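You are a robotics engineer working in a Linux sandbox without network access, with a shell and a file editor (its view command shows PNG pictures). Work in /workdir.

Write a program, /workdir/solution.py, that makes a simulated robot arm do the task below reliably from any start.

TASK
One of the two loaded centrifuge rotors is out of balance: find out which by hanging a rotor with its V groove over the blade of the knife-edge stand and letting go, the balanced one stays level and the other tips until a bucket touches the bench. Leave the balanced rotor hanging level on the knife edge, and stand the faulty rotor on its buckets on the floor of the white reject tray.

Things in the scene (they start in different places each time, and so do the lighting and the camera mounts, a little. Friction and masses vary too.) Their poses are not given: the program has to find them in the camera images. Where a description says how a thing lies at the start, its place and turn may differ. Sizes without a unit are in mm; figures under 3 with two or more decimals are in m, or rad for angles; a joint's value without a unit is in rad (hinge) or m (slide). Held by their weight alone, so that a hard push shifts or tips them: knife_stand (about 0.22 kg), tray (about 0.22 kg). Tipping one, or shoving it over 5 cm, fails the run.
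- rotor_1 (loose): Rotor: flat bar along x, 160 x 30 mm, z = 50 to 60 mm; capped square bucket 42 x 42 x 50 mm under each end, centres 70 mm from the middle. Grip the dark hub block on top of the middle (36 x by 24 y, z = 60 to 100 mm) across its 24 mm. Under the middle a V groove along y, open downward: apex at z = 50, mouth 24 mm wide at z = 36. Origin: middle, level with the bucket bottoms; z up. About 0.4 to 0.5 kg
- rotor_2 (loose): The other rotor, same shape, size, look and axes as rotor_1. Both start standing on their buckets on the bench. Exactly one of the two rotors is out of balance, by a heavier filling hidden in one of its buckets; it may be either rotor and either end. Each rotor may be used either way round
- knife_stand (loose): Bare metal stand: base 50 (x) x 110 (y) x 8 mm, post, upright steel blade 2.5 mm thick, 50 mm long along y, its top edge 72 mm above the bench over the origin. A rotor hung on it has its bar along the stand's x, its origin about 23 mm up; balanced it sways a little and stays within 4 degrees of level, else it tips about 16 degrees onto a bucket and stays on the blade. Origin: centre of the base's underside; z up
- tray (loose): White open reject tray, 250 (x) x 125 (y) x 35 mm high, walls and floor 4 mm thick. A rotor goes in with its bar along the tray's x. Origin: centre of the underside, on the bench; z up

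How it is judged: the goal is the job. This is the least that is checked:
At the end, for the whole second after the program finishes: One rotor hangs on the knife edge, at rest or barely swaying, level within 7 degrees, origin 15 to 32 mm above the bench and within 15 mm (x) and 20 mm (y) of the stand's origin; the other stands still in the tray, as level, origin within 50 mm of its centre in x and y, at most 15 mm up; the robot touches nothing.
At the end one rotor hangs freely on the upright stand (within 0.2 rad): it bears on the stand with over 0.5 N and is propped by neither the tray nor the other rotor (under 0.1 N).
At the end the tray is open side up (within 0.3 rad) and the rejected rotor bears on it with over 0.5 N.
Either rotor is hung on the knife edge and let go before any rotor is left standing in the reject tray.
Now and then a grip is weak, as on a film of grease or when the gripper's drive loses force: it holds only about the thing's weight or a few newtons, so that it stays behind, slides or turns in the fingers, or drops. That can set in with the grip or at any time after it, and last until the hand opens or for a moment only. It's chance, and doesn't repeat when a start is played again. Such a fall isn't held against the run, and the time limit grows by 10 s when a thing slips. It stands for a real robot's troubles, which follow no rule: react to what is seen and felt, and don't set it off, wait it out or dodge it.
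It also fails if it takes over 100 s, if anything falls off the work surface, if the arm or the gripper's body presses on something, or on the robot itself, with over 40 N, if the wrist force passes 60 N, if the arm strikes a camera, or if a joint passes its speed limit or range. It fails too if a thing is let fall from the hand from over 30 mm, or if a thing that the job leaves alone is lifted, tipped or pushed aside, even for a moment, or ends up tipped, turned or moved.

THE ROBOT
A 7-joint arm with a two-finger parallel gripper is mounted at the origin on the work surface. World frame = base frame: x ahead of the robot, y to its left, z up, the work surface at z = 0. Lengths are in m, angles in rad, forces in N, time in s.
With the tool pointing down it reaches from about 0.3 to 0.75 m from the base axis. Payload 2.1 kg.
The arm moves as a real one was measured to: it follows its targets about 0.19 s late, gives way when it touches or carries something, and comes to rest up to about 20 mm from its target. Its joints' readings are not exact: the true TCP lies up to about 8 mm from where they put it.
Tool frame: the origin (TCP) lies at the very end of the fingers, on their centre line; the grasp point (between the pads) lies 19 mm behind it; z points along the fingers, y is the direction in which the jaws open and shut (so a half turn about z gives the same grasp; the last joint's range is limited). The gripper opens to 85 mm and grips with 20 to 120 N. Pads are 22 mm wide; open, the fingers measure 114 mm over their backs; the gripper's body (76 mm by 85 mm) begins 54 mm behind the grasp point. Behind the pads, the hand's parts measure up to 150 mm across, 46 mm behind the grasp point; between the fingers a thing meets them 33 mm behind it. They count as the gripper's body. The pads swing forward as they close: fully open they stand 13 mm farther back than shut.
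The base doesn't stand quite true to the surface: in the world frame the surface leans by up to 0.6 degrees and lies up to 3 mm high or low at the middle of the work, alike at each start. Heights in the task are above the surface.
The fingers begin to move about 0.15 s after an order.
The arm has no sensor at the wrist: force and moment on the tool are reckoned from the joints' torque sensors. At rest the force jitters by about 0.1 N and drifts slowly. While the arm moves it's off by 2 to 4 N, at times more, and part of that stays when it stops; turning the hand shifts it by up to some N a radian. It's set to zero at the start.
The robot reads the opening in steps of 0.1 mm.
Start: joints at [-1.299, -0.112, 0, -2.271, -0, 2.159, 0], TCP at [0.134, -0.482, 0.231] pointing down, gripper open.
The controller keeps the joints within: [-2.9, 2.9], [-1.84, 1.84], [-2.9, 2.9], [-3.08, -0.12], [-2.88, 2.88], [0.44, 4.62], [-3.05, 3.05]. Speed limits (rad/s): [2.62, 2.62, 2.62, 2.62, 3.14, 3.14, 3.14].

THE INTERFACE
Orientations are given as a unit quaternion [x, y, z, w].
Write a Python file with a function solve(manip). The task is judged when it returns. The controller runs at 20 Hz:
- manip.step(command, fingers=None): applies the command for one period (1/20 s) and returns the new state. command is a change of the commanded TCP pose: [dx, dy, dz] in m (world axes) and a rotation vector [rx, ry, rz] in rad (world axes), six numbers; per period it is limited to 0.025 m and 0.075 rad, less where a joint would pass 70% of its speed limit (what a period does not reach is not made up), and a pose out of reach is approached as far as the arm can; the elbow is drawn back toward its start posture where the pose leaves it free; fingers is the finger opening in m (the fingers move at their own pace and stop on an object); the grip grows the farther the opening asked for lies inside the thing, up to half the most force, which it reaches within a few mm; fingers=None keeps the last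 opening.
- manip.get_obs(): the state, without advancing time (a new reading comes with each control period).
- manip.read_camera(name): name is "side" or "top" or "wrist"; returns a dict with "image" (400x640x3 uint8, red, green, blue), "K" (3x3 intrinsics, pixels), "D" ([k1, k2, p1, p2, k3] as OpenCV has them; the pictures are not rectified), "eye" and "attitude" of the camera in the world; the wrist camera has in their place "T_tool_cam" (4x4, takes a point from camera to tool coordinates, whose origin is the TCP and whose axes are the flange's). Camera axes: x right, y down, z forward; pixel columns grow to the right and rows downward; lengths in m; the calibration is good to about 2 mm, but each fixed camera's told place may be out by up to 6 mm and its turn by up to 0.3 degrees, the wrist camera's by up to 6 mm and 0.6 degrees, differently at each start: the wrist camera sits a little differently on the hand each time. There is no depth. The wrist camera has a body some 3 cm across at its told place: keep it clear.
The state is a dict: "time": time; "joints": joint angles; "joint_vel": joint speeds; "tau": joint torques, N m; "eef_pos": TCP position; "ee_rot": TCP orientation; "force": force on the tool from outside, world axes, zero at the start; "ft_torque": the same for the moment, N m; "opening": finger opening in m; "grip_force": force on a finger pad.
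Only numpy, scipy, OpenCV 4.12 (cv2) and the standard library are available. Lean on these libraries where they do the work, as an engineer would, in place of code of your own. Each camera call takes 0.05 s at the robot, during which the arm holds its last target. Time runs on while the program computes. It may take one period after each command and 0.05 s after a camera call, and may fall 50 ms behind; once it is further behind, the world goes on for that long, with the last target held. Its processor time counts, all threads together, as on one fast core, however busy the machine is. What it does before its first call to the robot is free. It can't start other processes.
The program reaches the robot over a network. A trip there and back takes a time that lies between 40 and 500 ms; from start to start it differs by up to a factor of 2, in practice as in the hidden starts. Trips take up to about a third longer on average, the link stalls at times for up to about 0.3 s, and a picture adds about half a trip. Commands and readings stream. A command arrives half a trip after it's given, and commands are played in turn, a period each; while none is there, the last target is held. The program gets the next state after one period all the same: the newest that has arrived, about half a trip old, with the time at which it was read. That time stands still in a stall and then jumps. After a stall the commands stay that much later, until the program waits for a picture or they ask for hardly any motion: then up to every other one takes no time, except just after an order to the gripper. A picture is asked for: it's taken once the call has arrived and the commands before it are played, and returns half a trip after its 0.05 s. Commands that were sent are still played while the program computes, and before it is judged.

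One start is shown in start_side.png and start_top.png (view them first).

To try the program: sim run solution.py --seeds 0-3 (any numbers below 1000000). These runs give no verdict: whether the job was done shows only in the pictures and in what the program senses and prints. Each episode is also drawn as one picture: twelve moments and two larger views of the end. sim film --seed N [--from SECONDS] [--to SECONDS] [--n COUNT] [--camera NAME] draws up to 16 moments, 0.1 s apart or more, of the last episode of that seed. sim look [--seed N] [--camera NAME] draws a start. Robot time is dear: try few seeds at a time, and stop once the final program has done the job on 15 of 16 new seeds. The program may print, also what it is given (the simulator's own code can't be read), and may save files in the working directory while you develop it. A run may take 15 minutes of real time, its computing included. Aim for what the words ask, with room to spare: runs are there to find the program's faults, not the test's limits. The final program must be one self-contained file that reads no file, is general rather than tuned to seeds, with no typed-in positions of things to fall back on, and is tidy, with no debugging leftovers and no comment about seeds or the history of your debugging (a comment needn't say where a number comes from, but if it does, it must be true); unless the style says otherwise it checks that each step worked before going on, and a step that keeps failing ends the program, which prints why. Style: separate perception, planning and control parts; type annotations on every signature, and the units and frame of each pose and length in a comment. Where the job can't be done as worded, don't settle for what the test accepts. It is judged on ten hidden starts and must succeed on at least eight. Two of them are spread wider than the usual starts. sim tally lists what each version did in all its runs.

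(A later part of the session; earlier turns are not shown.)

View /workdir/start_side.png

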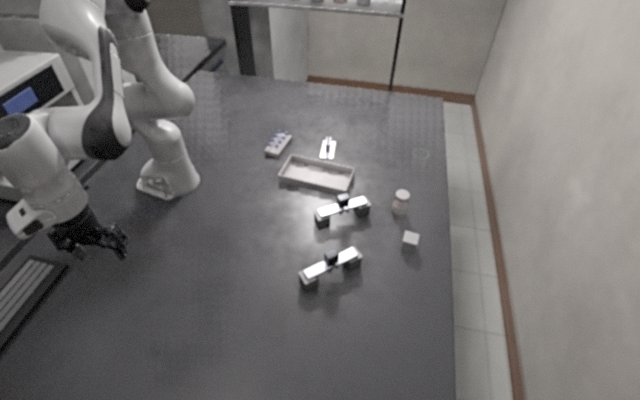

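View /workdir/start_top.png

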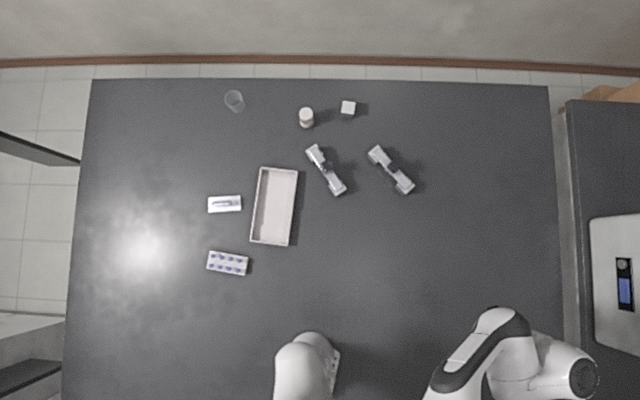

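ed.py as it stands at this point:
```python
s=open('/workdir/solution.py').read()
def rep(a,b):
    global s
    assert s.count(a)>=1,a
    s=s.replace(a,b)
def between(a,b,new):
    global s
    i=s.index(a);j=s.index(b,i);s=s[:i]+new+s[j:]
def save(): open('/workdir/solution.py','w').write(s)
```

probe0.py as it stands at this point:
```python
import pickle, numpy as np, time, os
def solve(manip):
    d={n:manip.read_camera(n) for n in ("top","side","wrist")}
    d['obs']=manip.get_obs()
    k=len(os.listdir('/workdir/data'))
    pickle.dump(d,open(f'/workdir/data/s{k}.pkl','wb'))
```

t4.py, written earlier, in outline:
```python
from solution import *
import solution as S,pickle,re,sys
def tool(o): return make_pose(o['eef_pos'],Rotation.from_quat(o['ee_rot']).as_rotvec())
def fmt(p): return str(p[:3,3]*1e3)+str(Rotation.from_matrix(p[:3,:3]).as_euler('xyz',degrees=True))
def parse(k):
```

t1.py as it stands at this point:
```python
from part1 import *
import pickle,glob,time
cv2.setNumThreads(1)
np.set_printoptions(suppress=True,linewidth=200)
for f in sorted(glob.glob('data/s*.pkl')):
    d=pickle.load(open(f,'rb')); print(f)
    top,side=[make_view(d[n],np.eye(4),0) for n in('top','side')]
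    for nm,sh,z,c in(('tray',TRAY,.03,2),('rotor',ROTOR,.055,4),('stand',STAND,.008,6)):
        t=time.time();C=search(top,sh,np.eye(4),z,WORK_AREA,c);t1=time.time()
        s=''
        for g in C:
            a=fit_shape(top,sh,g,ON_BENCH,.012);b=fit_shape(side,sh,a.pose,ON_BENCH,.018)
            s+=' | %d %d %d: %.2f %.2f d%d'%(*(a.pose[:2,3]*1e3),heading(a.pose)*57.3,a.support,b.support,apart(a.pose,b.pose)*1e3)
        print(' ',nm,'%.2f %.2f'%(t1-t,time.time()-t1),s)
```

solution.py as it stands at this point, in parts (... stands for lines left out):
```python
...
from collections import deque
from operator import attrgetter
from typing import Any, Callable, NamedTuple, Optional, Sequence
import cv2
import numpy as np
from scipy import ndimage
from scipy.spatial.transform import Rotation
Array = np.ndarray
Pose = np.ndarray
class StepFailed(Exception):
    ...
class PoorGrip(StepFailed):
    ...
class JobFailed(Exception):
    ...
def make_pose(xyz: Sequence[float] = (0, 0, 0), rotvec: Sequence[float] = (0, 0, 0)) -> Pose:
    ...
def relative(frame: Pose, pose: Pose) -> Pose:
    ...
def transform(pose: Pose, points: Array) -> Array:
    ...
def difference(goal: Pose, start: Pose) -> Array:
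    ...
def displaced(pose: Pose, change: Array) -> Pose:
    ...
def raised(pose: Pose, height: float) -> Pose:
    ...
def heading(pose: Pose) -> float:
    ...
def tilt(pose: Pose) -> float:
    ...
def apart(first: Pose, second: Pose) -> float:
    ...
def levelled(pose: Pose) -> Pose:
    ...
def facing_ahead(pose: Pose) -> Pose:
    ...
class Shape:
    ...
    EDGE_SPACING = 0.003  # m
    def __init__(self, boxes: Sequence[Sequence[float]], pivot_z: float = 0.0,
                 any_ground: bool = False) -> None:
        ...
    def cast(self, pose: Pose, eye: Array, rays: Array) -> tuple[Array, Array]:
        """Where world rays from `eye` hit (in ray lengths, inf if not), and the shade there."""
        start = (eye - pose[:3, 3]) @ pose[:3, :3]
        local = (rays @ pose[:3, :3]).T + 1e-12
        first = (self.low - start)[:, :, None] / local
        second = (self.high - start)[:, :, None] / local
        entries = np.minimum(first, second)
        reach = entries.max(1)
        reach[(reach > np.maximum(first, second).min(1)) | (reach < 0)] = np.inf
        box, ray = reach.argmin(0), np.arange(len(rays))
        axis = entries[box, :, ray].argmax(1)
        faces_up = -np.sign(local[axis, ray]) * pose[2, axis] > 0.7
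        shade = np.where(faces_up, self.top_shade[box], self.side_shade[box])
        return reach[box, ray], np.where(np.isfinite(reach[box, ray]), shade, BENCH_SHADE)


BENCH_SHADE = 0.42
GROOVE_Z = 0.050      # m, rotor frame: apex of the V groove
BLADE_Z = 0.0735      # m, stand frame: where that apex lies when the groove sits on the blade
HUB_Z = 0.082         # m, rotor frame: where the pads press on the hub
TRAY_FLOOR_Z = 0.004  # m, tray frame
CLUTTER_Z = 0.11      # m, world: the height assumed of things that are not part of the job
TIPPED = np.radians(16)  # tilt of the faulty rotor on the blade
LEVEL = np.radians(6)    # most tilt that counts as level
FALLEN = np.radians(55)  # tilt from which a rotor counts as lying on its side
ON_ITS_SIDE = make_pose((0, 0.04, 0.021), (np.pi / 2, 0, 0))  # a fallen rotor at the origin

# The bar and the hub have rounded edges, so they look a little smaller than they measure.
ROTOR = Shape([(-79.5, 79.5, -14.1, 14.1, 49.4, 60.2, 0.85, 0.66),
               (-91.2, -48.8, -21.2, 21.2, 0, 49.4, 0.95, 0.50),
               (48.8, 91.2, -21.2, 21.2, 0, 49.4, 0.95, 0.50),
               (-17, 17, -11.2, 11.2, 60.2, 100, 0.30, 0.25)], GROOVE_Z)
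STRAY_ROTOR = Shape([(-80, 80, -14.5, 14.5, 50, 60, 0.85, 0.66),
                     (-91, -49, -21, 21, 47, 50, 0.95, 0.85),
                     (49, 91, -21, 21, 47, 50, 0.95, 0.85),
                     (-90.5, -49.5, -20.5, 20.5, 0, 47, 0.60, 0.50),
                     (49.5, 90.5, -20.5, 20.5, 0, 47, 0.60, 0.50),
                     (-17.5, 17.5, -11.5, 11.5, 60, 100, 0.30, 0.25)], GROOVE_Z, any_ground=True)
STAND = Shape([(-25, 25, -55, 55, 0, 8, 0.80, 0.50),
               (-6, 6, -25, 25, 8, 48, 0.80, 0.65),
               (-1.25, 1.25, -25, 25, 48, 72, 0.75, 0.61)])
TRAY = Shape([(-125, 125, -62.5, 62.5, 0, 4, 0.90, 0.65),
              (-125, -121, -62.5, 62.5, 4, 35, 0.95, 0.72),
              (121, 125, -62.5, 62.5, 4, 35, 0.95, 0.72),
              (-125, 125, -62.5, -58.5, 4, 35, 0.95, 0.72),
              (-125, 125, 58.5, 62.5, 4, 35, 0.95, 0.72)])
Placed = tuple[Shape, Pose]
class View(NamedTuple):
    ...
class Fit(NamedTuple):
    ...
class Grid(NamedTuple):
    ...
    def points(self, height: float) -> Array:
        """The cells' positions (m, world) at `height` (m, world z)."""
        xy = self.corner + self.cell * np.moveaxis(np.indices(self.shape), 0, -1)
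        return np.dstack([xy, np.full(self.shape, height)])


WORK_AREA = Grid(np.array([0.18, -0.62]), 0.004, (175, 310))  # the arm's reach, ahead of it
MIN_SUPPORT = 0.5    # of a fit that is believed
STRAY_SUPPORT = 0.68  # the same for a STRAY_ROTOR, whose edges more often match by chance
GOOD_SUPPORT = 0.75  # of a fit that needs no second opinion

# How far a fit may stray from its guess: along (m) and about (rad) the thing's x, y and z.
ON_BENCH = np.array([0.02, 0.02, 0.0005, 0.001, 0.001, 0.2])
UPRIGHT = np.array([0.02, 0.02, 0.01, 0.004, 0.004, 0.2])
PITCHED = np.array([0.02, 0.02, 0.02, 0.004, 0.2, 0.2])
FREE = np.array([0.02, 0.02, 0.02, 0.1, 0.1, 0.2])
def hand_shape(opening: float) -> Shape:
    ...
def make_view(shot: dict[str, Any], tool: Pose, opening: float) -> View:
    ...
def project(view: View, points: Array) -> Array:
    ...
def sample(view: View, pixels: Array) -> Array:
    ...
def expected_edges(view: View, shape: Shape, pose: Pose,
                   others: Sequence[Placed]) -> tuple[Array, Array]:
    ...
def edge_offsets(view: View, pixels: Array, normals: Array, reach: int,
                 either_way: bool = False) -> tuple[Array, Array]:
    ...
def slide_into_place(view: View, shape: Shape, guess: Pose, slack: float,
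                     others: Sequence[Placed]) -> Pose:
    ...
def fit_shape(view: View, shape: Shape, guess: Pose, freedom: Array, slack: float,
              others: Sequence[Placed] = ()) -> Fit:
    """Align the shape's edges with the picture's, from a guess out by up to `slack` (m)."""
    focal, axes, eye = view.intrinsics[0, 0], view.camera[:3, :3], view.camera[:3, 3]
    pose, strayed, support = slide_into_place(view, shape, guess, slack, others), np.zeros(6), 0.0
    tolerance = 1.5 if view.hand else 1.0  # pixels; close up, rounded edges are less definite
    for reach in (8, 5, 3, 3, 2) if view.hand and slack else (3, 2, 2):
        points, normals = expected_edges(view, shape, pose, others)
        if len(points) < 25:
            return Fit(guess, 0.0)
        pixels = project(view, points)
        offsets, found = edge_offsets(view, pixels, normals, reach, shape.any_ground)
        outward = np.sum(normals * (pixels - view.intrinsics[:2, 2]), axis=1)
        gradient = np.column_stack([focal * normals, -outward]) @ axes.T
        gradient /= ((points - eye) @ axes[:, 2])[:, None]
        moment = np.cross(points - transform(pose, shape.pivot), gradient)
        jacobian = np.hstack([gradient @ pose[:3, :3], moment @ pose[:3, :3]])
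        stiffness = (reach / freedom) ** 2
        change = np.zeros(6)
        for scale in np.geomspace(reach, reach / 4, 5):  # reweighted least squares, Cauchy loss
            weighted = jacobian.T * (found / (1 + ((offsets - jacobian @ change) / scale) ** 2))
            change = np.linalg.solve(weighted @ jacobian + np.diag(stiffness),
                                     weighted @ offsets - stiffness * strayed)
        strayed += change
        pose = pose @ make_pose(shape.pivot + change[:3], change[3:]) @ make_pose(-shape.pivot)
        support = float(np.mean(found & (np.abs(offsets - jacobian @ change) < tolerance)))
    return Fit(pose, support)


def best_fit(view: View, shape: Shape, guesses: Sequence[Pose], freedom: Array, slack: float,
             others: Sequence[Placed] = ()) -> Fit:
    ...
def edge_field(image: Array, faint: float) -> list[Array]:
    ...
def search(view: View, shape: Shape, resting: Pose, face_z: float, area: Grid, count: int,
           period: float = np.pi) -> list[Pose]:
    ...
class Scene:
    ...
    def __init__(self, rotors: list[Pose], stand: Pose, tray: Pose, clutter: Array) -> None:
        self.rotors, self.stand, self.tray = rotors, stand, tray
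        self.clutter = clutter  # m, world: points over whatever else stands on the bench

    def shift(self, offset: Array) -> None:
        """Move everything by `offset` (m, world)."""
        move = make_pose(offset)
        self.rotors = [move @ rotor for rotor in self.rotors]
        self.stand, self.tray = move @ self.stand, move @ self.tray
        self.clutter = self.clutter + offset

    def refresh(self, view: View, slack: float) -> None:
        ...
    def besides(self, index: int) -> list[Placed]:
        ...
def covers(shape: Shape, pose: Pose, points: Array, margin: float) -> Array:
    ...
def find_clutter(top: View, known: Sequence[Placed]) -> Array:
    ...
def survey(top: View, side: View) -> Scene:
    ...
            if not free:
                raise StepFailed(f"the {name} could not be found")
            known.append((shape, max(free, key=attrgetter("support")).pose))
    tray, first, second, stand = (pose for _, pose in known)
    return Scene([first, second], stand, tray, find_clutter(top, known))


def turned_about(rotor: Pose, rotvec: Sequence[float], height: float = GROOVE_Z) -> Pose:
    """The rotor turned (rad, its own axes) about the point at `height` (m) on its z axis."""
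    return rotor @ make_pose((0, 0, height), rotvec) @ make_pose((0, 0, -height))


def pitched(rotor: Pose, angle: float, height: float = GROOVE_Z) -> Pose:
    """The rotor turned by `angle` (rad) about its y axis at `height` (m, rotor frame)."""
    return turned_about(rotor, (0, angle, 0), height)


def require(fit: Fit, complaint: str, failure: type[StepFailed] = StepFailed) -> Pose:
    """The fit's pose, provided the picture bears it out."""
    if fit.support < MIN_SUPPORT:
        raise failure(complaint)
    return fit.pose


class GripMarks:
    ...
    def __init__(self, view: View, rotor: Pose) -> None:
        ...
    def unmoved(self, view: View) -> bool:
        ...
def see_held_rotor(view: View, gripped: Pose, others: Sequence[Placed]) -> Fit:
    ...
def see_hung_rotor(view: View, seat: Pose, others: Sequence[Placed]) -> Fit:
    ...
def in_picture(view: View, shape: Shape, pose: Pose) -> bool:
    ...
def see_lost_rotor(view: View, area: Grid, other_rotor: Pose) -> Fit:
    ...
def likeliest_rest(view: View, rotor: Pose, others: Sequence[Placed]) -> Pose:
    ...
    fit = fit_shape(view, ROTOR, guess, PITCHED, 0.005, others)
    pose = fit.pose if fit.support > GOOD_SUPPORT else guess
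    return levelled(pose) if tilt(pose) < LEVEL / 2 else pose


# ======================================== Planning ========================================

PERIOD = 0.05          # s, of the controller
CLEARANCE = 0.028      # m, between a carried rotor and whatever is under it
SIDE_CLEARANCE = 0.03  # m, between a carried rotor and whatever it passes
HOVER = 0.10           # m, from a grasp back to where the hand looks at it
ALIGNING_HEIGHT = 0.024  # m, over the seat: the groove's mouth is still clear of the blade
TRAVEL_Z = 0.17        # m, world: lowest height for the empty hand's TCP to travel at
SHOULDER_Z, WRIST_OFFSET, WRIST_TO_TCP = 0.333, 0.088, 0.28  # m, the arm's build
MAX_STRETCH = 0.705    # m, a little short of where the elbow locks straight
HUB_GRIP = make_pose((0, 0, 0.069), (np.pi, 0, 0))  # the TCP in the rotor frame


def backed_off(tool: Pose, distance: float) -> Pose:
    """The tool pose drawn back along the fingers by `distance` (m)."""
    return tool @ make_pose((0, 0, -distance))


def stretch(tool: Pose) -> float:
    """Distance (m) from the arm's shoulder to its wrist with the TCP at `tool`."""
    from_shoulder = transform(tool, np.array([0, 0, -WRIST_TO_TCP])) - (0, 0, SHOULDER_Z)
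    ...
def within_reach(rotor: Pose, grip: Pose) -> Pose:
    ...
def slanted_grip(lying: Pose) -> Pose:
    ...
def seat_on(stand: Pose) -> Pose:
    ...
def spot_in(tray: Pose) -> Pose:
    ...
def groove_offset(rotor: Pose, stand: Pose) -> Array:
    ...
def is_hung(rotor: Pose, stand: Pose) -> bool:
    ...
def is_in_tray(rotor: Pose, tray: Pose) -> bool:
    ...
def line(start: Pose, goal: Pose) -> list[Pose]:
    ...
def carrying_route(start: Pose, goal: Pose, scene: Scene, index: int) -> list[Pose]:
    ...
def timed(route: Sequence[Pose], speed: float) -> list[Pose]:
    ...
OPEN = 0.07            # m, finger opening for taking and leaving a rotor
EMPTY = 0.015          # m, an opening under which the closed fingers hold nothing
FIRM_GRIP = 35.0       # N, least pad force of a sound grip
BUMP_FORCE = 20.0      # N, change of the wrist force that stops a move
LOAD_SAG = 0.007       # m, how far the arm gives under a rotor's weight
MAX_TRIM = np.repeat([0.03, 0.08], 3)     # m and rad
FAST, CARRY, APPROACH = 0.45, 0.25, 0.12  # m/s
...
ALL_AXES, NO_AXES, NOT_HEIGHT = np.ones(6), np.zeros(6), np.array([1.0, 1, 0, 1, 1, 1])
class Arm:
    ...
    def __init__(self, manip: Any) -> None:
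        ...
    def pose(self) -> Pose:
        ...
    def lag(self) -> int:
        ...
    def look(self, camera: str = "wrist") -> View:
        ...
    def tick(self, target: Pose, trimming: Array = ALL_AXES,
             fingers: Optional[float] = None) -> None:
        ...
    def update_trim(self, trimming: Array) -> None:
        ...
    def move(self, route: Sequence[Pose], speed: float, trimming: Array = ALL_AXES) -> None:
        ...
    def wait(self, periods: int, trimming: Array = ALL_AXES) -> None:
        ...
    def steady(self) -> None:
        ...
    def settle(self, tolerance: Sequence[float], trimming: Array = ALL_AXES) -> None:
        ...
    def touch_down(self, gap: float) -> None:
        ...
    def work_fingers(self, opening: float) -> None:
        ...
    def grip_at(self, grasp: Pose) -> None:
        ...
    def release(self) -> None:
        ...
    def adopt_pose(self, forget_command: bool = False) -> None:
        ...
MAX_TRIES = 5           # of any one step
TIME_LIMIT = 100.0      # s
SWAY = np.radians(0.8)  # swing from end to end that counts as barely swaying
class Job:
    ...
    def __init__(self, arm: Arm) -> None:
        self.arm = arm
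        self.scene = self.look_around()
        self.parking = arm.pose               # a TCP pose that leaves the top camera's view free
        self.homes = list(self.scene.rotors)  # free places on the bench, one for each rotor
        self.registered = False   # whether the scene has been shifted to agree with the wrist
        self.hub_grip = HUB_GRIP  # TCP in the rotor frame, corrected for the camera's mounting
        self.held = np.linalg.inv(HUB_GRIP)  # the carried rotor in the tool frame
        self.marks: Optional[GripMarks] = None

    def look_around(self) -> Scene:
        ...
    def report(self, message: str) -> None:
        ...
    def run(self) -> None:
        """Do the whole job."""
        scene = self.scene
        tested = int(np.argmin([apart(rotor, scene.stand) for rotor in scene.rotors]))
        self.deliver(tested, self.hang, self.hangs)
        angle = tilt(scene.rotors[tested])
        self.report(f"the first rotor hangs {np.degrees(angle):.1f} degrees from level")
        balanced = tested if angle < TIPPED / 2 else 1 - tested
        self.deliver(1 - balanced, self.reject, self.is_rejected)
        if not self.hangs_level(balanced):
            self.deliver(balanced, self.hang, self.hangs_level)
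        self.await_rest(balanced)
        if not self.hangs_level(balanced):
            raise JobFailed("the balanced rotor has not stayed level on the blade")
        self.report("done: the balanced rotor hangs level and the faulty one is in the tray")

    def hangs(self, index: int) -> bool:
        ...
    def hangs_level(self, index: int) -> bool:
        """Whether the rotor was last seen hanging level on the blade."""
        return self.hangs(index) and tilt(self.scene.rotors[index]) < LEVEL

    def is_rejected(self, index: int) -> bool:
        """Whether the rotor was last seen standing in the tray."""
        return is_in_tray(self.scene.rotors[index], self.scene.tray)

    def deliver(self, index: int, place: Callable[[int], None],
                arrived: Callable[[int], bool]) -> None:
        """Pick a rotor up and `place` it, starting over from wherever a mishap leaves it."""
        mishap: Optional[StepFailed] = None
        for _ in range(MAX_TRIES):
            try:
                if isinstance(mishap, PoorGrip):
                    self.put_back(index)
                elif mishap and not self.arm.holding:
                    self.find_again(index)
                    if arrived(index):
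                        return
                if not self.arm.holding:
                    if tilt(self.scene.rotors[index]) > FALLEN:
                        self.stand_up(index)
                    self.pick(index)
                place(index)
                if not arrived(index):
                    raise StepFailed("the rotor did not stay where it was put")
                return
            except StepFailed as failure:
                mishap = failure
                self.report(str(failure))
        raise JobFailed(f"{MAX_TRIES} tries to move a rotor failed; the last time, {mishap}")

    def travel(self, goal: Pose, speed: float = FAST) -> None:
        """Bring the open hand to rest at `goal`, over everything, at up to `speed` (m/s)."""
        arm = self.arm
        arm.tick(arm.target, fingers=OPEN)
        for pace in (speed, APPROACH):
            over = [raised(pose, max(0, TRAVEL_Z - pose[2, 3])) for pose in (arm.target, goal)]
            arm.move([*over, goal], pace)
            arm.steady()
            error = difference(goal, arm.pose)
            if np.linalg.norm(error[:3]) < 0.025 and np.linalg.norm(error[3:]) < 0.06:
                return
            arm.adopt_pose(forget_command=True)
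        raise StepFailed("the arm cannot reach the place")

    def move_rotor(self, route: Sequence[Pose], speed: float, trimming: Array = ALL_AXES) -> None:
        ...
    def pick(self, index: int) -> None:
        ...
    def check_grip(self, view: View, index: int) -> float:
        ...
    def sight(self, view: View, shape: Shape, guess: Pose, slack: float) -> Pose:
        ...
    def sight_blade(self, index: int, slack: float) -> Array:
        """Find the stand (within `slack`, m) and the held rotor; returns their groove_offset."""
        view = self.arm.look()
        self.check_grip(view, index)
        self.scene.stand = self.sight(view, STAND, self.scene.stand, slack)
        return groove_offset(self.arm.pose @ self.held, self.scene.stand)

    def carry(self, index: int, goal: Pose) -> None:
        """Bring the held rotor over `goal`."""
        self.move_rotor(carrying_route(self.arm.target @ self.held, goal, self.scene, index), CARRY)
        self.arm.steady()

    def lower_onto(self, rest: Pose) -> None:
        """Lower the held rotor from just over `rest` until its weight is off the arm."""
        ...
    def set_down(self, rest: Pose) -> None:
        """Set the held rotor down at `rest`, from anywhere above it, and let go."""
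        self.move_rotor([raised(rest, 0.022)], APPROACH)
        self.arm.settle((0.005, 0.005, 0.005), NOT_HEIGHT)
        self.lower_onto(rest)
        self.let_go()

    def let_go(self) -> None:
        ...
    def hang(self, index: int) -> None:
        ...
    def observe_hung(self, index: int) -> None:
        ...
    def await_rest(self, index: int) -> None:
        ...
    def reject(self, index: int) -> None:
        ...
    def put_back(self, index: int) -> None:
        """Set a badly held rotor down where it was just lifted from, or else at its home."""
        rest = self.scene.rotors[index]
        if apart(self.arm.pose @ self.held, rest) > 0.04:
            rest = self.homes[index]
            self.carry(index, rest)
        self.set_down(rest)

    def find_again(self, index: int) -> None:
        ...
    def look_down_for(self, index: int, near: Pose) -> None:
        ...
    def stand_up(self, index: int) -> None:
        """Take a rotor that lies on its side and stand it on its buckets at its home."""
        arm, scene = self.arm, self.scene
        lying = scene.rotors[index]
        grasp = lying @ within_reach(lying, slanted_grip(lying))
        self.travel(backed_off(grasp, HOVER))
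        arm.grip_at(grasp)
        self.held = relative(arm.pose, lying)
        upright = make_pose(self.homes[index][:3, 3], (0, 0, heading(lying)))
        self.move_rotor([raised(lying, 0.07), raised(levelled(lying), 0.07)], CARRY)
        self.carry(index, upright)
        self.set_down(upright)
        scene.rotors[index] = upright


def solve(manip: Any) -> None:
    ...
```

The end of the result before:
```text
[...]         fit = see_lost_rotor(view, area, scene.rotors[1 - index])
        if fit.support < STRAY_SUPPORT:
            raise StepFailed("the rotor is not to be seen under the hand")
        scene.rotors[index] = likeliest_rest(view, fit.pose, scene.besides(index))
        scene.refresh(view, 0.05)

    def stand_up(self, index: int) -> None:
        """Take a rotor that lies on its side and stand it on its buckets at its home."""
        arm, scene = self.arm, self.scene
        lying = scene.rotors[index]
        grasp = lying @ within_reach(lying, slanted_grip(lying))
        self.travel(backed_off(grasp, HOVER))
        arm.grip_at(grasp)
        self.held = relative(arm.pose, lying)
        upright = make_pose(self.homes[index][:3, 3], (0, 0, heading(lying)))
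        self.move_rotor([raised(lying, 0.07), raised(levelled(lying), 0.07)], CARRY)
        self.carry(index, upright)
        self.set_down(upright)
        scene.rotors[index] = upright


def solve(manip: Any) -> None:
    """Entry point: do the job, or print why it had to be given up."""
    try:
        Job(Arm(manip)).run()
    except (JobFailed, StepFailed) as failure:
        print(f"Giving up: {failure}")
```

```bash
cd /workdir; python3 - <<'E'
from ed import *
between("def turned_about","def require","")
rep('''# The bar and the hub have''','''
def turned_about(pose: Pose, rotvec: Sequence[float], pivot_z: float = GROOVE_Z) -> Pose:
    """`pose` turned (rad, its own axes) about the point `pivot_z` (m) up its own z axis."""
    return pose @ make_pose((0, 0, pivot_z), rotvec) @ make_pose((0, 0, -pivot_z))


def pitched(pose: Pose, angle: float, pivot_z: float = GROOVE_Z) -> Pose:
    """`pose` turned by `angle` (rad) about its own y direction, `pivot_z` (m) up its z axis."""
    return turned_about(pose, (0, angle, 0), pivot_z)


# The bar and the hub have''')
rep("STRAY_ROTOR = Shape","# The rotor once more, with its caps, for when it may lie any way up on anything.\nSTRAY_ROTOR = Shape")
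rep("BENCH_SHADE = 0.42","BENCH_SHADE = 0.42    # brightness expected of the bench, 0 to 1")
rep("pose = pose @ make_pose(shape.pivot + change[:3], change[3:]) @ make_pose(-shape.pivot)","pose = turned_about(pose @ make_pose(change[:3]), change[3:], shape.pivot[2])")
rep('''        self.homes = list(self.scene.rotors)  # free places on the bench, one for each rotor
''','')
rep("self.parking = arm.pose               #","self.parking = arm.pose   #")
rep("self.homes[index]","self.scene.homes[index]")
rep("make_pose(self.scene.homes","make_pose(scene.homes")
rep('''        self.clutter = clutter  #''','''        self.homes = list(rotors)  # the poses the rotors started in: free places on the bench
        self.clutter = clutter     #''')
rep('''        self.stand, self.tray = move''','''        self.homes = [move @ home for home in self.homes]
        self.stand, self.tray = move''')
rep('''goal: Pose, speed: float = FAST) -> None:
        """Bring the open hand to rest at `goal`, over everything, at up to `speed` (m/s)."""''','''goal: Pose) -> None:
        """Bring the open hand to rest at `goal`, passing over everything on the bench."""''')
rep("for pace in (speed, APPROACH)","for speed in (FAST, APPROACH)");rep("goal], pace)","goal], speed)")
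rep('''        self.move_rotor([raised(rest, 0.022)], APPROACH)
''','''        height = (self.arm.target @ self.held)[2, 3] - rest[2, 3]
        self.move_rotor([raised(rest, np.clip(height, 0, 0.02))], APPROACH)
''')
between("        balanced = tested if","        self.await_rest",'''        balanced = tested if angle < TIPPED / 2 else 1 - tested
        goals = {balanced: (self.hang, self.hangs_level),
                 1 - balanced: (self.reject, self.is_rejected)}
        self.deliver(tested, *goals[tested])
        if not self.deliver(1 - tested, *goals[1 - tested]):
            self.look_down_for(tested, scene.rotors[tested])  # the mishap may have upset it
            self.deliver(tested, *goals[tested])
''')
between("    def deliver","    def travel",'''    def deliver(self, index: int, place: Callable[[int], None],
                arrived: Callable[[int], bool]) -> bool:
        """Pick a rotor up and `place` it unless it has `arrived`; True if nothing went wrong.

        After a mishap it starts over from wherever the rotor is then.
        """
        if arrived(index):
            return True
        mishap: Optional[StepFailed] = None
        for _ in range(MAX_TRIES):
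            try:
                if isinstance(mishap, PoorGrip):
                    self.put_back(index)
                elif mishap and not self.arm.holding:
                    self.find_again(index)
                    if arrived(index):
                        return False
                if not self.arm.holding:
                    if tilt(self.scene.rotors[index]) > FALLEN:
                        self.stand_up(index)
                    self.pick(index)
                place(index)
                if not arrived(index):
                    raise StepFailed("the rotor did not stay as it was put")
                return mishap is None
            except StepFailed as failure:
                mishap = failure
                self.report(str(failure))
        raise JobFailed(f"{MAX_TRIES} tries to move a rotor failed; the last time, {mishap}")

''')
between("PERIOD = 0.05","\n\ndef backed_off",'''PERIOD = 0.05            # s, of the controller
CLEARANCE = 0.028        # m, between a carried rotor and whatever is under it
SIDE_CLEARANCE = 0.03    # m, between a carried rotor and whatever it passes
HOVER = 0.10             # m, along the fingers from a grasp back to where the hand looks at it
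ALIGNING_HEIGHT = 0.024  # m, over the seat: the groove's mouth is still clear of the blade
TRAVEL_Z = 0.17          # m, world: lowest height for the empty hand's TCP to travel at
SHOULDER_Z = 0.333       # m, world: height of the second joint
WRIST_TO_TCP = 0.28      # m, along tool z from the sixth joint to the TCP
WRIST_OFFSET = 0.088     # m, from the sixth joint's axis to the seventh's
MAX_STRETCH = 0.705      # m, shoulder to wrist: a little short of where the elbow locks straight
HUB_GRIP = make_pose((0, 0, 0.069), (np.pi, 0, 0))  # the TCP in the rotor frame
''')
rep("MIN_SUPPORT = 0.5    #","MIN_SUPPORT = 0.5     #");rep("GOOD_SUPPORT = 0.75  #","GOOD_SUPPORT = 0.75   #")
save()
E
sed -n 335,640p solution.py; sim run probe0.py --seeds 100-129 | grep -c ': ran'
cat > t8.py <<'E'
from t4 import *
import glob,time
cv2.setNumThreads(1);out=[]
for f in sorted(glob.glob('data/s*.pkl')):
    d=pickle.load(open(f,'rb'));top,side=[make_view(d[n],np.eye(4),0) for n in('top','side')];t=time.time();sc=survey(top,side);t=time.time()-t
    def sup(sh,g):
        a=fit_shape(top,sh,g,ON_BENCH,.02);return (a.support+fit_shape(side,sh,a.pose,ON_BENCH,.025).support)/2
    kn=[(TRAY,sc.tray),(STAND,sc.stand)]+[(ROTOR,r) for r in sc.rotors]
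    ru=max([0]+[sup(STAND,g) for v in(top,side) for g in search(v,STAND,np.eye(4),.008,WORK_AREA,5) if not any(covers(*k,g[:3,3],.015) for k in kn)])
    print(f,'%.1fs'%t,['%.2f'%sup(*k) for k in kn],'runner-up %.2f'%ru,'stand r %.2f'%np.linalg.norm(sc.stand[:2,3]))
    im=d['top']['image'][...,::-1].copy()
    c=sc.clutter.copy();c[:,2]=.03
    for q in project(top,c): cv2.circle(im,tuple(q.round().astype(int)),0,(0,255,255))
    for (sh,p),col in zip(kn,[(255,0,0),(0,0,255),(0,255,0),(0,255,0)]): cv2.circle(im,tuple(project(top,p[:3,3]).round().astype(int)),4,col,-1)
    i=int(np.argmin([apart(r,sc.stand) for r in sc.rotors]))
    for p in carrying_route(sc.rotors[i],seat_on(sc.stand),sc,i): cv2.circle(im,tuple(project(top,p[:3,3]*(1,1,0)).round().astype(int)),1,(255-p[2,3]*1800,0,p[2,3]*1800),-1)
    out.append(im[70:310,150:470])
cv2.imwrite('m.png',np.vstack([np.hstack(out[i:i+6]) for i in range(0,36,6)]))
E
python3 t8.py
```

View /workdir/m.png

```text
        gradient /= ((points - eye) @ axes[:, 2])[:, None]
        moment = np.cross(points - transform(pose, shape.pivot), gradient)
        jacobian = np.hstack([gradient @ pose[:3, :3], moment @ pose[:3, :3]])
        stiffness = (reach / freedom) ** 2
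        change = np.zeros(6)
        for scale in np.geomspace(reach, reach / 4, 5):  # reweighted least squares, Cauchy loss
            weighted = jacobian.T * (found / (1 + ((offsets - jacobian @ change) / scale) ** 2))
            change = np.linalg.solve(weighted @ jacobian + np.diag(stiffness),
                                     weighted @ offsets - stiffness * strayed)
        strayed += change
        pose = turned_about(pose @ make_pose(change[:3]), change[3:], shape.pivot[2])
        support = float(np.mean(found & (np.abs(offsets - jacobian @ change) < tolerance)))
    return Fit(pose, support)


def best_fit(view: View, shape: Shape, guesses: Sequence[Pose], freedom: Array, slack: float,
             others: Sequence[Placed] = ()) -> Fit:
    """The best fit from several guesses, likeliest first; `slack` (m) as in fit_shape."""
    best = Fit(np.eye(4), 0.0)
    for guess in guesses:
        fit = fit_shape(view, shape, guess, freedom, slack, others)
        if fit.support > best.support:
            best = fit
        if best.support > 0.95:
            break
    return best


def edge_field(image: Array, faint: float) -> list[Array]:
    """Cosine and sine of twice the edge direction, fading for gradients under `faint`."""
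    dx, dy = cv2.Sobel(image, -1, 1, 0) / 8, cv2.Sobel(image, -1, 0, 1) / 8
    strength = dx * dx + dy * dy + faint ** 2
    return [(dx * dx - dy * dy) / strength, 2 * dx * dy / strength]


def search(view: View, shape: Shape, resting: Pose, face_z: float, area: Grid, count: int,
           period: float = np.pi) -> list[Pose]:
    """The `count` likeliest poses of a thing, by matching edge directions in a plan view.

    `resting` is how it would lie at the world origin, `face_z` (m, world) the height of its
    upper faces then, and `period` (rad) the turn after which it looks the same again.
    """
    plan = edge_field(sample(view, project(view, area.points(face_z))), 4)
    half = int((np.linalg.norm(shape.points[:, :2], axis=1).max() + 0.015) / area.cell)
    patch = Grid(np.full(2, -half * area.cell), area.cell, (2 * half + 1, 2 * half + 1))
    zenith = np.array([0.0, 0.0, 10.0])
    shade = shape.cast(resting, zenith, patch.points(face_z).reshape(-1, 3) - zenith)[1]
    template = cv2.GaussianBlur(255 * shade.reshape(patch.shape).astype(np.float32), (0, 0), 0.7)
    yaws = np.arange(0, period, np.pi / 30)
    scores = []
    for yaw in yaws:
        turn = cv2.getRotationMatrix2D((half, half), np.degrees(yaw), 1.0)
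        turned = cv2.warpAffine(template, turn, patch.shape, borderMode=cv2.BORDER_REPLICATE)
        scores.append(sum(cv2.filter2D(layer, -1, pattern, borderType=cv2.BORDER_CONSTANT)
                          for layer, pattern in zip(plan, edge_field(turned, 6))))
    score, which = np.max(scores, 0), np.argmax(scores, 0)
    peaks = np.argwhere(score == ndimage.maximum_filter(score, 7))
    peaks = peaks[np.argsort(-score[tuple(peaks.T)])[:count]]
    return [make_pose((*(area.corner + area.cell * peak), 0), (0, 0, yaws[which[tuple(peak)]]))
            @ resting for peak in peaks]


class Scene:
    """Where everything is believed to be."""

    def __init__(self, rotors: list[Pose], stand: Pose, tray: Pose, clutter: Array) -> None:
        self.rotors, self.stand, self.tray = rotors, stand, tray
        self.homes = list(rotors)  # the poses the rotors started in: free places on the bench
        self.clutter = clutter     # m, world: points over whatever else stands on the bench

    def shift(self, offset: Array) -> None:
        """Move everything by `offset` (m, world)."""
        move = make_pose(offset)
        self.rotors = [move @ rotor for rotor in self.rotors]
        self.homes = [move @ home for home in self.homes]
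        self.stand, self.tray = move @ self.stand, move @ self.tray
        self.clutter = self.clutter + offset

    def refresh(self, view: View, slack: float) -> None:
        """Update the stand and the tray if they show clearly within `slack` (m) of their places."""
        rotors = [(ROTOR, rotor) for rotor in self.rotors]
        stand = fit_shape(view, STAND, self.stand, UPRIGHT, slack, rotors)
        tray = fit_shape(view, TRAY, self.tray, UPRIGHT, slack, rotors)
        if stand.support > GOOD_SUPPORT and apart(self.stand, view.camera) < 0.2:
            self.stand = stand.pose
        if tray.support > GOOD_SUPPORT and apart(self.tray, view.camera) < 0.2:
            self.tray = tray.pose

    def besides(self, index: int) -> list[Placed]:
        """The known things other than rotor `index`."""
        return [(ROTOR, self.rotors[1 - index]), (STAND, self.stand), (TRAY, self.tray)]


def covers(shape: Shape, pose: Pose, points: Array, margin: float) -> Array:
    """Which points (m, world) lie within `margin` (m) of an upright thing's footprint."""
    local = (points - pose[:3, 3]) @ pose[:3, :2]
    return np.all(np.abs(local) < shape.high[:, :2].max(0) + margin, axis=-1)


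def find_clutter(top: View, known: Sequence[Placed]) -> Array:
    """Points (m, world) at CLUTTER_Z over all sharp edges that no known thing explains."""
    points = WORK_AREA.points(0.03)
    plan = sample(top, project(top, points))
    points = points[cv2.Canny(plan.astype(np.uint8), 35, 70) > 0]
    for shape, pose in known:
        points = points[~covers(shape, pose, points, 0.035)]
    points[:, 2] = CLUTTER_Z
    return points


def survey(top: View, side: View) -> Scene:
    """Find everything in the fixed cameras' pictures, to about 25 mm."""
    known: list[Placed] = []
    for name, shape, face_z, wanted in (("tray", TRAY, 0.03, 1), ("rotors", ROTOR, 0.055, 2),
                                        ("stand", STAND, 0.008, 1)):
        fits = []
        for view in (top, side):
            for guess in search(view, shape, np.eye(4), face_z, WORK_AREA, 5):
                above = fit_shape(top, shape, guess, ON_BENCH, 0.02)
                aslant = fit_shape(side, shape, above.pose, ON_BENCH, 0.025)
                fits.append(Fit(facing_ahead(above.pose), (above.support + aslant.support) / 2))
        for _ in range(wanted):
            free = [fit for fit in fits if fit.support > MIN_SUPPORT
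                    and not any(covers(*thing, fit.pose[:3, 3], 0.015) for thing in known)]
            if not free:
                raise StepFailed(f"the {name} could not be found")
            known.append((shape, max(free, key=attrgetter("support")).pose))
    tray, first, second, stand = (pose for _, pose in known)
    return Scene([first, second], stand, tray, find_clutter(top, known))


def require(fit: Fit, complaint: str, failure: type[StepFailed] = StepFailed) -> Pose:
    """The fit's pose, provided the picture bears it out."""
    if fit.support < MIN_SUPPORT:
        raise failure(complaint)
    return fit.pose


class GripMarks:
    """The edges of a rotor in the wrist picture, which stay put as long as the grip holds."""

    def __init__(self, view: View, rotor: Pose) -> None:
        points, normals = expected_edges(view, STRAY_ROTOR, rotor, ())
        pixels = project(view, points)
        offsets, found = edge_offsets(view, pixels, normals, 3, either_way=True)
        self.pixels, self.normals = (pixels + offsets[:, None] * normals)[found], normals[found]

    def unmoved(self, view: View) -> bool:
        """Whether most edges along the bar, and most across it, are where they were."""
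        offsets, found = edge_offsets(view, self.pixels, self.normals, 1, either_way=True)
        kept, across = found & (np.abs(offsets) < 1), np.abs(self.normals[:, 1]) > 0.7
        return all(2 * kept[group].sum() > group.sum() for group in (across, ~across))


def see_held_rotor(view: View, gripped: Pose, others: Sequence[Placed]) -> Fit:
    """The rotor in the fingers, which may have slid or turned from where it was `gripped`."""
    fit = fit_shape(view, ROTOR, gripped, PITCHED, 0.0, others)
    guesses = [raised(pitched(gripped, angle, HUB_Z), -drop)
               for drop in (0, 0.01, 0.02) for angle in (0, 0.15, -0.15, 0.3, -0.3)]
    shifted = best_fit(view, ROTOR, guesses, PITCHED, 0.006, others)
    return shifted if shifted.support > fit.support + 0.1 else fit


def see_hung_rotor(view: View, seat: Pose, others: Sequence[Placed]) -> Fit:
    """A rotor on the blade, level (then it lies at `seat`) or tipped to either side."""
    guesses = [pitched(seat, angle) for angle in (0, TIPPED, -TIPPED, TIPPED / 2, -TIPPED / 2)]
    return best_fit(view, ROTOR, guesses, PITCHED, 0.012, others)


def in_picture(view: View, shape: Shape, pose: Pose) -> bool:
    """Whether most of a thing lies within the picture's frame."""
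    pixels = project(view, transform(pose, shape.points))
    return bool(np.all((pixels > 0) & (pixels < view.gray.shape[::-1]), axis=1).mean() > 0.7)


def see_lost_rotor(view: View, area: Grid, other_rotor: Pose) -> Fit:
    """A rotor anywhere in `area` but the other one: standing, leaning, hanging or on its side."""
    guesses = search(view, STRAY_ROTOR, ON_ITS_SIDE, 0.04, area, 8, 2 * np.pi)
    for spot in search(view, STRAY_ROTOR, np.eye(4), 0.06, area, 5):
        guesses += [spot] + [raised(pitched(spot, angle), 0.02) for angle in (0, TIPPED, -TIPPED)]
    guesses = [guess for guess in guesses
               if apart(guess, other_rotor) > 0.04 and in_picture(view, ROTOR, guess)]
    rough = facing_ahead(best_fit(view, STRAY_ROTOR, guesses, FREE, 0.012).pose)
    nearer = view.camera[:3, 3] - rough[:3, 3]
    guesses = [make_pose(share * nearer) @ turned_about(rough, (roll, 0, 0))
               for share in (0, 0.03, -0.03) for roll in (0, 0.2, -0.2)]
    return best_fit(view, STRAY_ROTOR, guesses, FREE, 0.006)


def likeliest_rest(view: View, rotor: Pose, others: Sequence[Placed]) -> Pose:
    """A found rotor's pose made exact, taking it that a slight lean is no lean."""
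    if abs(rotor[2, 1]) > np.sin(LEVEL):
        return rotor
    guess = turned_about(rotor, (-np.arcsin(rotor[2, 1]), 0, 0))
    fit = fit_shape(view, ROTOR, guess, PITCHED, 0.005, others)
    pose = fit.pose if fit.support > GOOD_SUPPORT else guess
    return levelled(pose) if tilt(pose) < LEVEL / 2 else pose


# ======================================== Planning ========================================

PERIOD = 0.05            # s, of the controller
CLEARANCE = 0.028        # m, between a carried rotor and whatever is under it
SIDE_CLEARANCE = 0.03    # m, between a carried rotor and whatever it passes
HOVER = 0.10             # m, along the fingers from a grasp back to where the hand looks at it
ALIGNING_HEIGHT = 0.024  # m, over the seat: the groove's mouth is still clear of the blade
TRAVEL_Z = 0.17          # m, world: lowest height for the empty hand's TCP to travel at
SHOULDER_Z = 0.333       # m, world: height of the second joint
WRIST_TO_TCP = 0.28      # m, along tool z from the sixth joint to the TCP
WRIST_OFFSET = 0.088     # m, from the sixth joint's axis to the seventh's
MAX_STRETCH = 0.705      # m, shoulder to wrist: a little short of where the elbow locks straight
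HUB_GRIP = make_pose((0, 0, 0.069), (np.pi, 0, 0))  # the TCP in the rotor frame


def backed_off(tool: Pose, distance: float) -> Pose:
    """The tool pose drawn back along the fingers by `distance` (m)."""
    return tool @ make_pose((0, 0, -distance))


def stretch(tool: Pose) -> float:
    """Distance (m) from the arm's shoulder to its wrist with the TCP at `tool`."""
    from_shoulder = transform(tool, np.array([0, 0, -WRIST_TO_TCP])) - (0, 0, SHOULDER_Z)
    local = from_shoulder @ tool[:3, :3]
    return float(np.hypot(np.linalg.norm(local[:2]) - WRIST_OFFSET, local[2]))


def within_reach(rotor: Pose, grip: Pose) -> Pose:
    """`grip` (TCP in the rotor frame), leant about the jaws' axis as far as reach demands."""
    leans = [0.0] + [sign * lean for lean in (0.1, 0.2, 0.3, 0.4) for sign in (1, -1)]
    grips = [backed_off(pitched(grip, lean, -0.013), 0.008 * abs(lean)) for lean in leans]
    stretches = [stretch(backed_off(rotor @ each, HOVER)) for each in grips]
    return grips[int(np.argmin(np.maximum(stretches, MAX_STRETCH - 0.025)))]


def slanted_grip(lying: Pose) -> Pose:
    """The TCP (rotor frame) for standing up a rotor that lies on its side.

    The jaws close along the bar and the hand leans 45 degrees, so that it clears the bench
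    both before and after the quarter turn.  The camera starts on the upper side unless that
    would wind the last joint too far.
    """
    up = np.sign(lying[2, 1])
    grip = make_pose((0, -0.003 * up, 0.075), (np.pi - up * np.pi / 4, 0, 0))
    grips = [grip @ make_pose(rotvec=(0, 0, turn)) for turn in (np.pi / 2, -np.pi / 2)]
    outward = np.append(lying[:2, 3] / np.linalg.norm(lying[:2, 3]), -0.6)
    return grips[int(np.argmax([(lying @ each)[:3, 0] @ outward for each in grips]))]


def seat_on(stand: Pose) -> Pose:
    """Where a rotor hangs level on the stand."""
    return raised(levelled(stand), BLADE_Z - GROOVE_Z)


def spot_in(tray: Pose) -> Pose:
    """Where a rotor stands in the tray."""
    return raised(levelled(tray), TRAY_FLOOR_Z)


def groove_offset(rotor: Pose, stand: Pose) -> Array:
    """The groove's apex from its proper place on the blade (m, stand axes)."""
    return transform(relative(stand, rotor), np.array([0, 0, GROOVE_Z])) - (0, 0, BLADE_Z)


def is_hung(rotor: Pose, stand: Pose) -> bool:
    """Whether the groove sits on the blade."""
    return bool(np.all(np.abs(groove_offset(rotor, stand)) < (0.004, 0.013, 0.006)))


def is_in_tray(rotor: Pose, tray: Pose) -> bool:
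    """Whether the rotor stands on its buckets about the middle of the tray's floor."""
    offset = relative(spot_in(tray), rotor)[:3, 3]
    return tilt(rotor) < LEVEL and bool(np.all(np.abs(offset) < (0.035, 0.035, 0.009)))


def line(start: Pose, goal: Pose) -> list[Pose]:
    """Closely spaced poses straight from `start` to `goal`."""
    change = difference(goal, start)
    return [displaced(start, share * change) for share in np.linspace(0, 1, 25)]


def carrying_route(start: Pose, goal: Pose, scene: Scene, index: int) -> list[Pose]:
    """Poses for rotor `index` from over `start` to over `goal`.

    The route keeps low and goes round things where it can, so that a rotor that slips
    lands upright on the bare bench; it rises over whatever it cannot avoid.
    """
    obstacles = np.vstack([scene.clutter] + [transform(pose, shape.points[::3])
                                             for shape, pose in scene.besides(index)])
    straight = line(levelled(start), goal)
    sideways = np.cross(goal[:3, 3] - start[:3, 3], (0, 0, 1))
    bow = np.sin(np.linspace(0, np.pi, len(straight)))
    bench_z = scene.stand[2, 3]
    best_cost, best_route = np.inf, straight
    for bulge in np.linspace(-0.6, 0.6, 13):
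        route = [make_pose(bulge * share * sideways) @ pose for share, pose in zip(bow, straight)]
        xy = np.array([pose[:2, 3] for pose in route])
        radius = np.linalg.norm(xy, axis=1)
        beyond = max(min(0.36, *radius[[0, -1]]) - radius.min(),
                     radius.max() - max(0.70, *radius[[0, -1]]), 0)
        ground = np.array([obstacles[covers(ROTOR, pose, obstacles, SIDE_CLEARANCE), 2]
                           .max(initial=bench_z) for pose in route])
        along = np.append(0, np.cumsum(np.linalg.norm(np.diff(xy, axis=0), axis=1)))
        cost = along[-1] * (1 + 20 * ground.mean() + 3 * np.mean(ground > bench_z)) + 50 * beyond
        if cost < best_cost:
            ground = ndimage.maximum_filter1d(ground, 3)
            heights = (ground - np.abs(along[:, None] - along)).max(1) + CLEARANCE
30
data/s0.pkl 1.4s ['0.71', '0.89', '0.80', '0.79'] runner-up 0.65 stand r 0.54
data/s10.pkl 1.3s ['0.65', '0.95', '0.86', '0.86'] runner-up 0.48 stand r 0.55
data/s11.pkl 1.3s ['0.64', '0.97', '0.84', '0.82'] runner-up 0.75 stand r 0.54
data/s12.pkl 1.3s ['0.71', '0.86', '0.78', '0.76'] runner-up 0.66 stand r 0.51
data/s13.pkl 1.3s ['0.73', '0.87', '0.83', '0.80'] runner-up 0.56 stand r 0.57
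data/s14.pkl 1.3s ['0.72', '0.95', '0.86', '0.85'] runner-up 0.66 stand r 0.54
data/s15.pkl 1.3s ['0.76', '0.88', '0.91', '0.88'] runner-up 0.60 stand r 0.57
data/s16.pkl 1.3s ['0.73', '0.90', '0.85', '0.79'] runner-up 0.64 stand r 0.65
data/s17.pkl 1.4s ['0.62', '0.95', '0.86', '0.76'] runner-up 0.63 stand r 0.51
data/s18.pkl 1.3s ['0.73', '0.93', '0.86', '0.86'] runner-up 0.70 stand r 0.65
data/s19.pkl 1.3s ['0.72', '0.89', '0.83', '0.81'] runner-up 0.65 stand r 0.71
data/s2.pkl 1.3s ['0.68', '0.95', '0.81', '0.80'] runner-up 0.67 stand r 0.54
data/s20.pkl 1.4s ['0.68', '0.95', '0.83', '0.83'] runner-up 0.42 stand r 0.54
data/s21.pkl 1.4s ['0.78', '0.86', '0.84', '0.76'] runner-up 0.54 stand r 0.68
data/s22.pkl 1.5s ['0.74', '0.90', '0.82', '0.81'] runner-up 0.57 stand r 0.42
data/s23.pkl 1.4s ['0.77', '0.86', '0.83', '0.80'] runner-up 0.60 stand r 0.67
data/s24.pkl 1.4s ['0.70', '0.97', '0.87', '0.83'] runner-up 0.65 stand r 0.51
data/s25.pkl 1.3s ['0.75', '0.93', '0.85', '0.78'] runner-up 0.67 stand r 0.53
data/s26.pkl 1.3s ['0.60', '0.92', '0.78', '0.75'] runner-up 0.66 stand r 0.59
data/s27.pkl 1.4s ['0.67', '0.89', '0.87', '0.82'] runner-up 0.58 stand r 0.52
data/s28.pkl 1.3s ['0.65', '0.92', '0.81', '0.79'] runner-up 0.28 stand r 0.45
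data/s29.pkl 1.4s ['0.73', '0.95', '0.80', '0.80'] runner-up 0.63 stand r 0.69
data/s3.pkl 1.4s ['0.72', '0.94', '0.89', '0.83'] runner-up 0.65 stand r 0.54
data/s30.pkl 1.4s ['0.66', '0.91', '0.88', '0.87'] runner-up 0.64 stand r 0.66
data/s31.pkl 1.3s ['0.74', '0.94', '0.89', '0.88'] runner-up 0.69 stand r 0.61
data/s32.pkl 1.3s ['0.58', '0.84', '0.83', '0.82'] runner-up 0.61 stand r 0.44
data/s33.pkl 1.3s ['0.69', '0.95', '0.82', '0.78'] runner-up 0.66 stand r 0.56
data/s34.pkl 1.3s ['0.83', '0.94', '0.83', '0.78'] runner-up 0.59 stand r 0.49
data/s35.pkl 1.3s ['0.71', '0.96', '0.83', '0.74'] runner-up 0.64 stand r 0.61
data/s36.pkl 1.3s ['0.54', '0.92', '0.81', '0.79'] runner-up 0.66 stand r 0.64
data/s37.pkl 1.2s ['0.73', '0.92', '0.84', '0.81'] runner-up 0.65 stand r 0.72
data/s38.pkl 1.3s ['0.72', '0.92', '0.80', '0.78'] runner-up 0.63 stand r 0.46
data/s39.pkl 1.3s ['0.67', '0.92', '0.83', '0.70'] runner-up 0.70 stand r 0.57
data/s4.pkl 1.4s ['0.75', '0.97', '0.82', '0.81'] runner-up 0.58 stand r 0.56
data/s40.pkl 1.3s ['0.78', '0.90', '0.88', '0.87'] runner-up 0.65 stand r 0.55
data/s41.pkl 1.2s ['0.77', '0.95', '0.87', '0.84'] runner-up 0.67 stand r 0.54
data/s5.pkl 1.2s ['0.68', '0.97', '0.81', '0.78'] runner-up 0.76 stand r 0.58
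data/s6.pkl 1.2s ['0.73', '0.93', '0.88', '0.87'] runner-up 0.62 stand r 0.52
data/s7.pkl 1.3s ['0.67', '0.88', '0.80', '0.77'] runner-up 0.69 stand r 0.67
data/s8.pkl 1.3s ['0.65', '0.95', '0.87', '0.82'] runner-up 0.62 stand r 0.54
data/s9.pkl 1.3s ['0.72', '0.92', '0.86', '0.84'] runner-up 0.68 stand r 0.51
```

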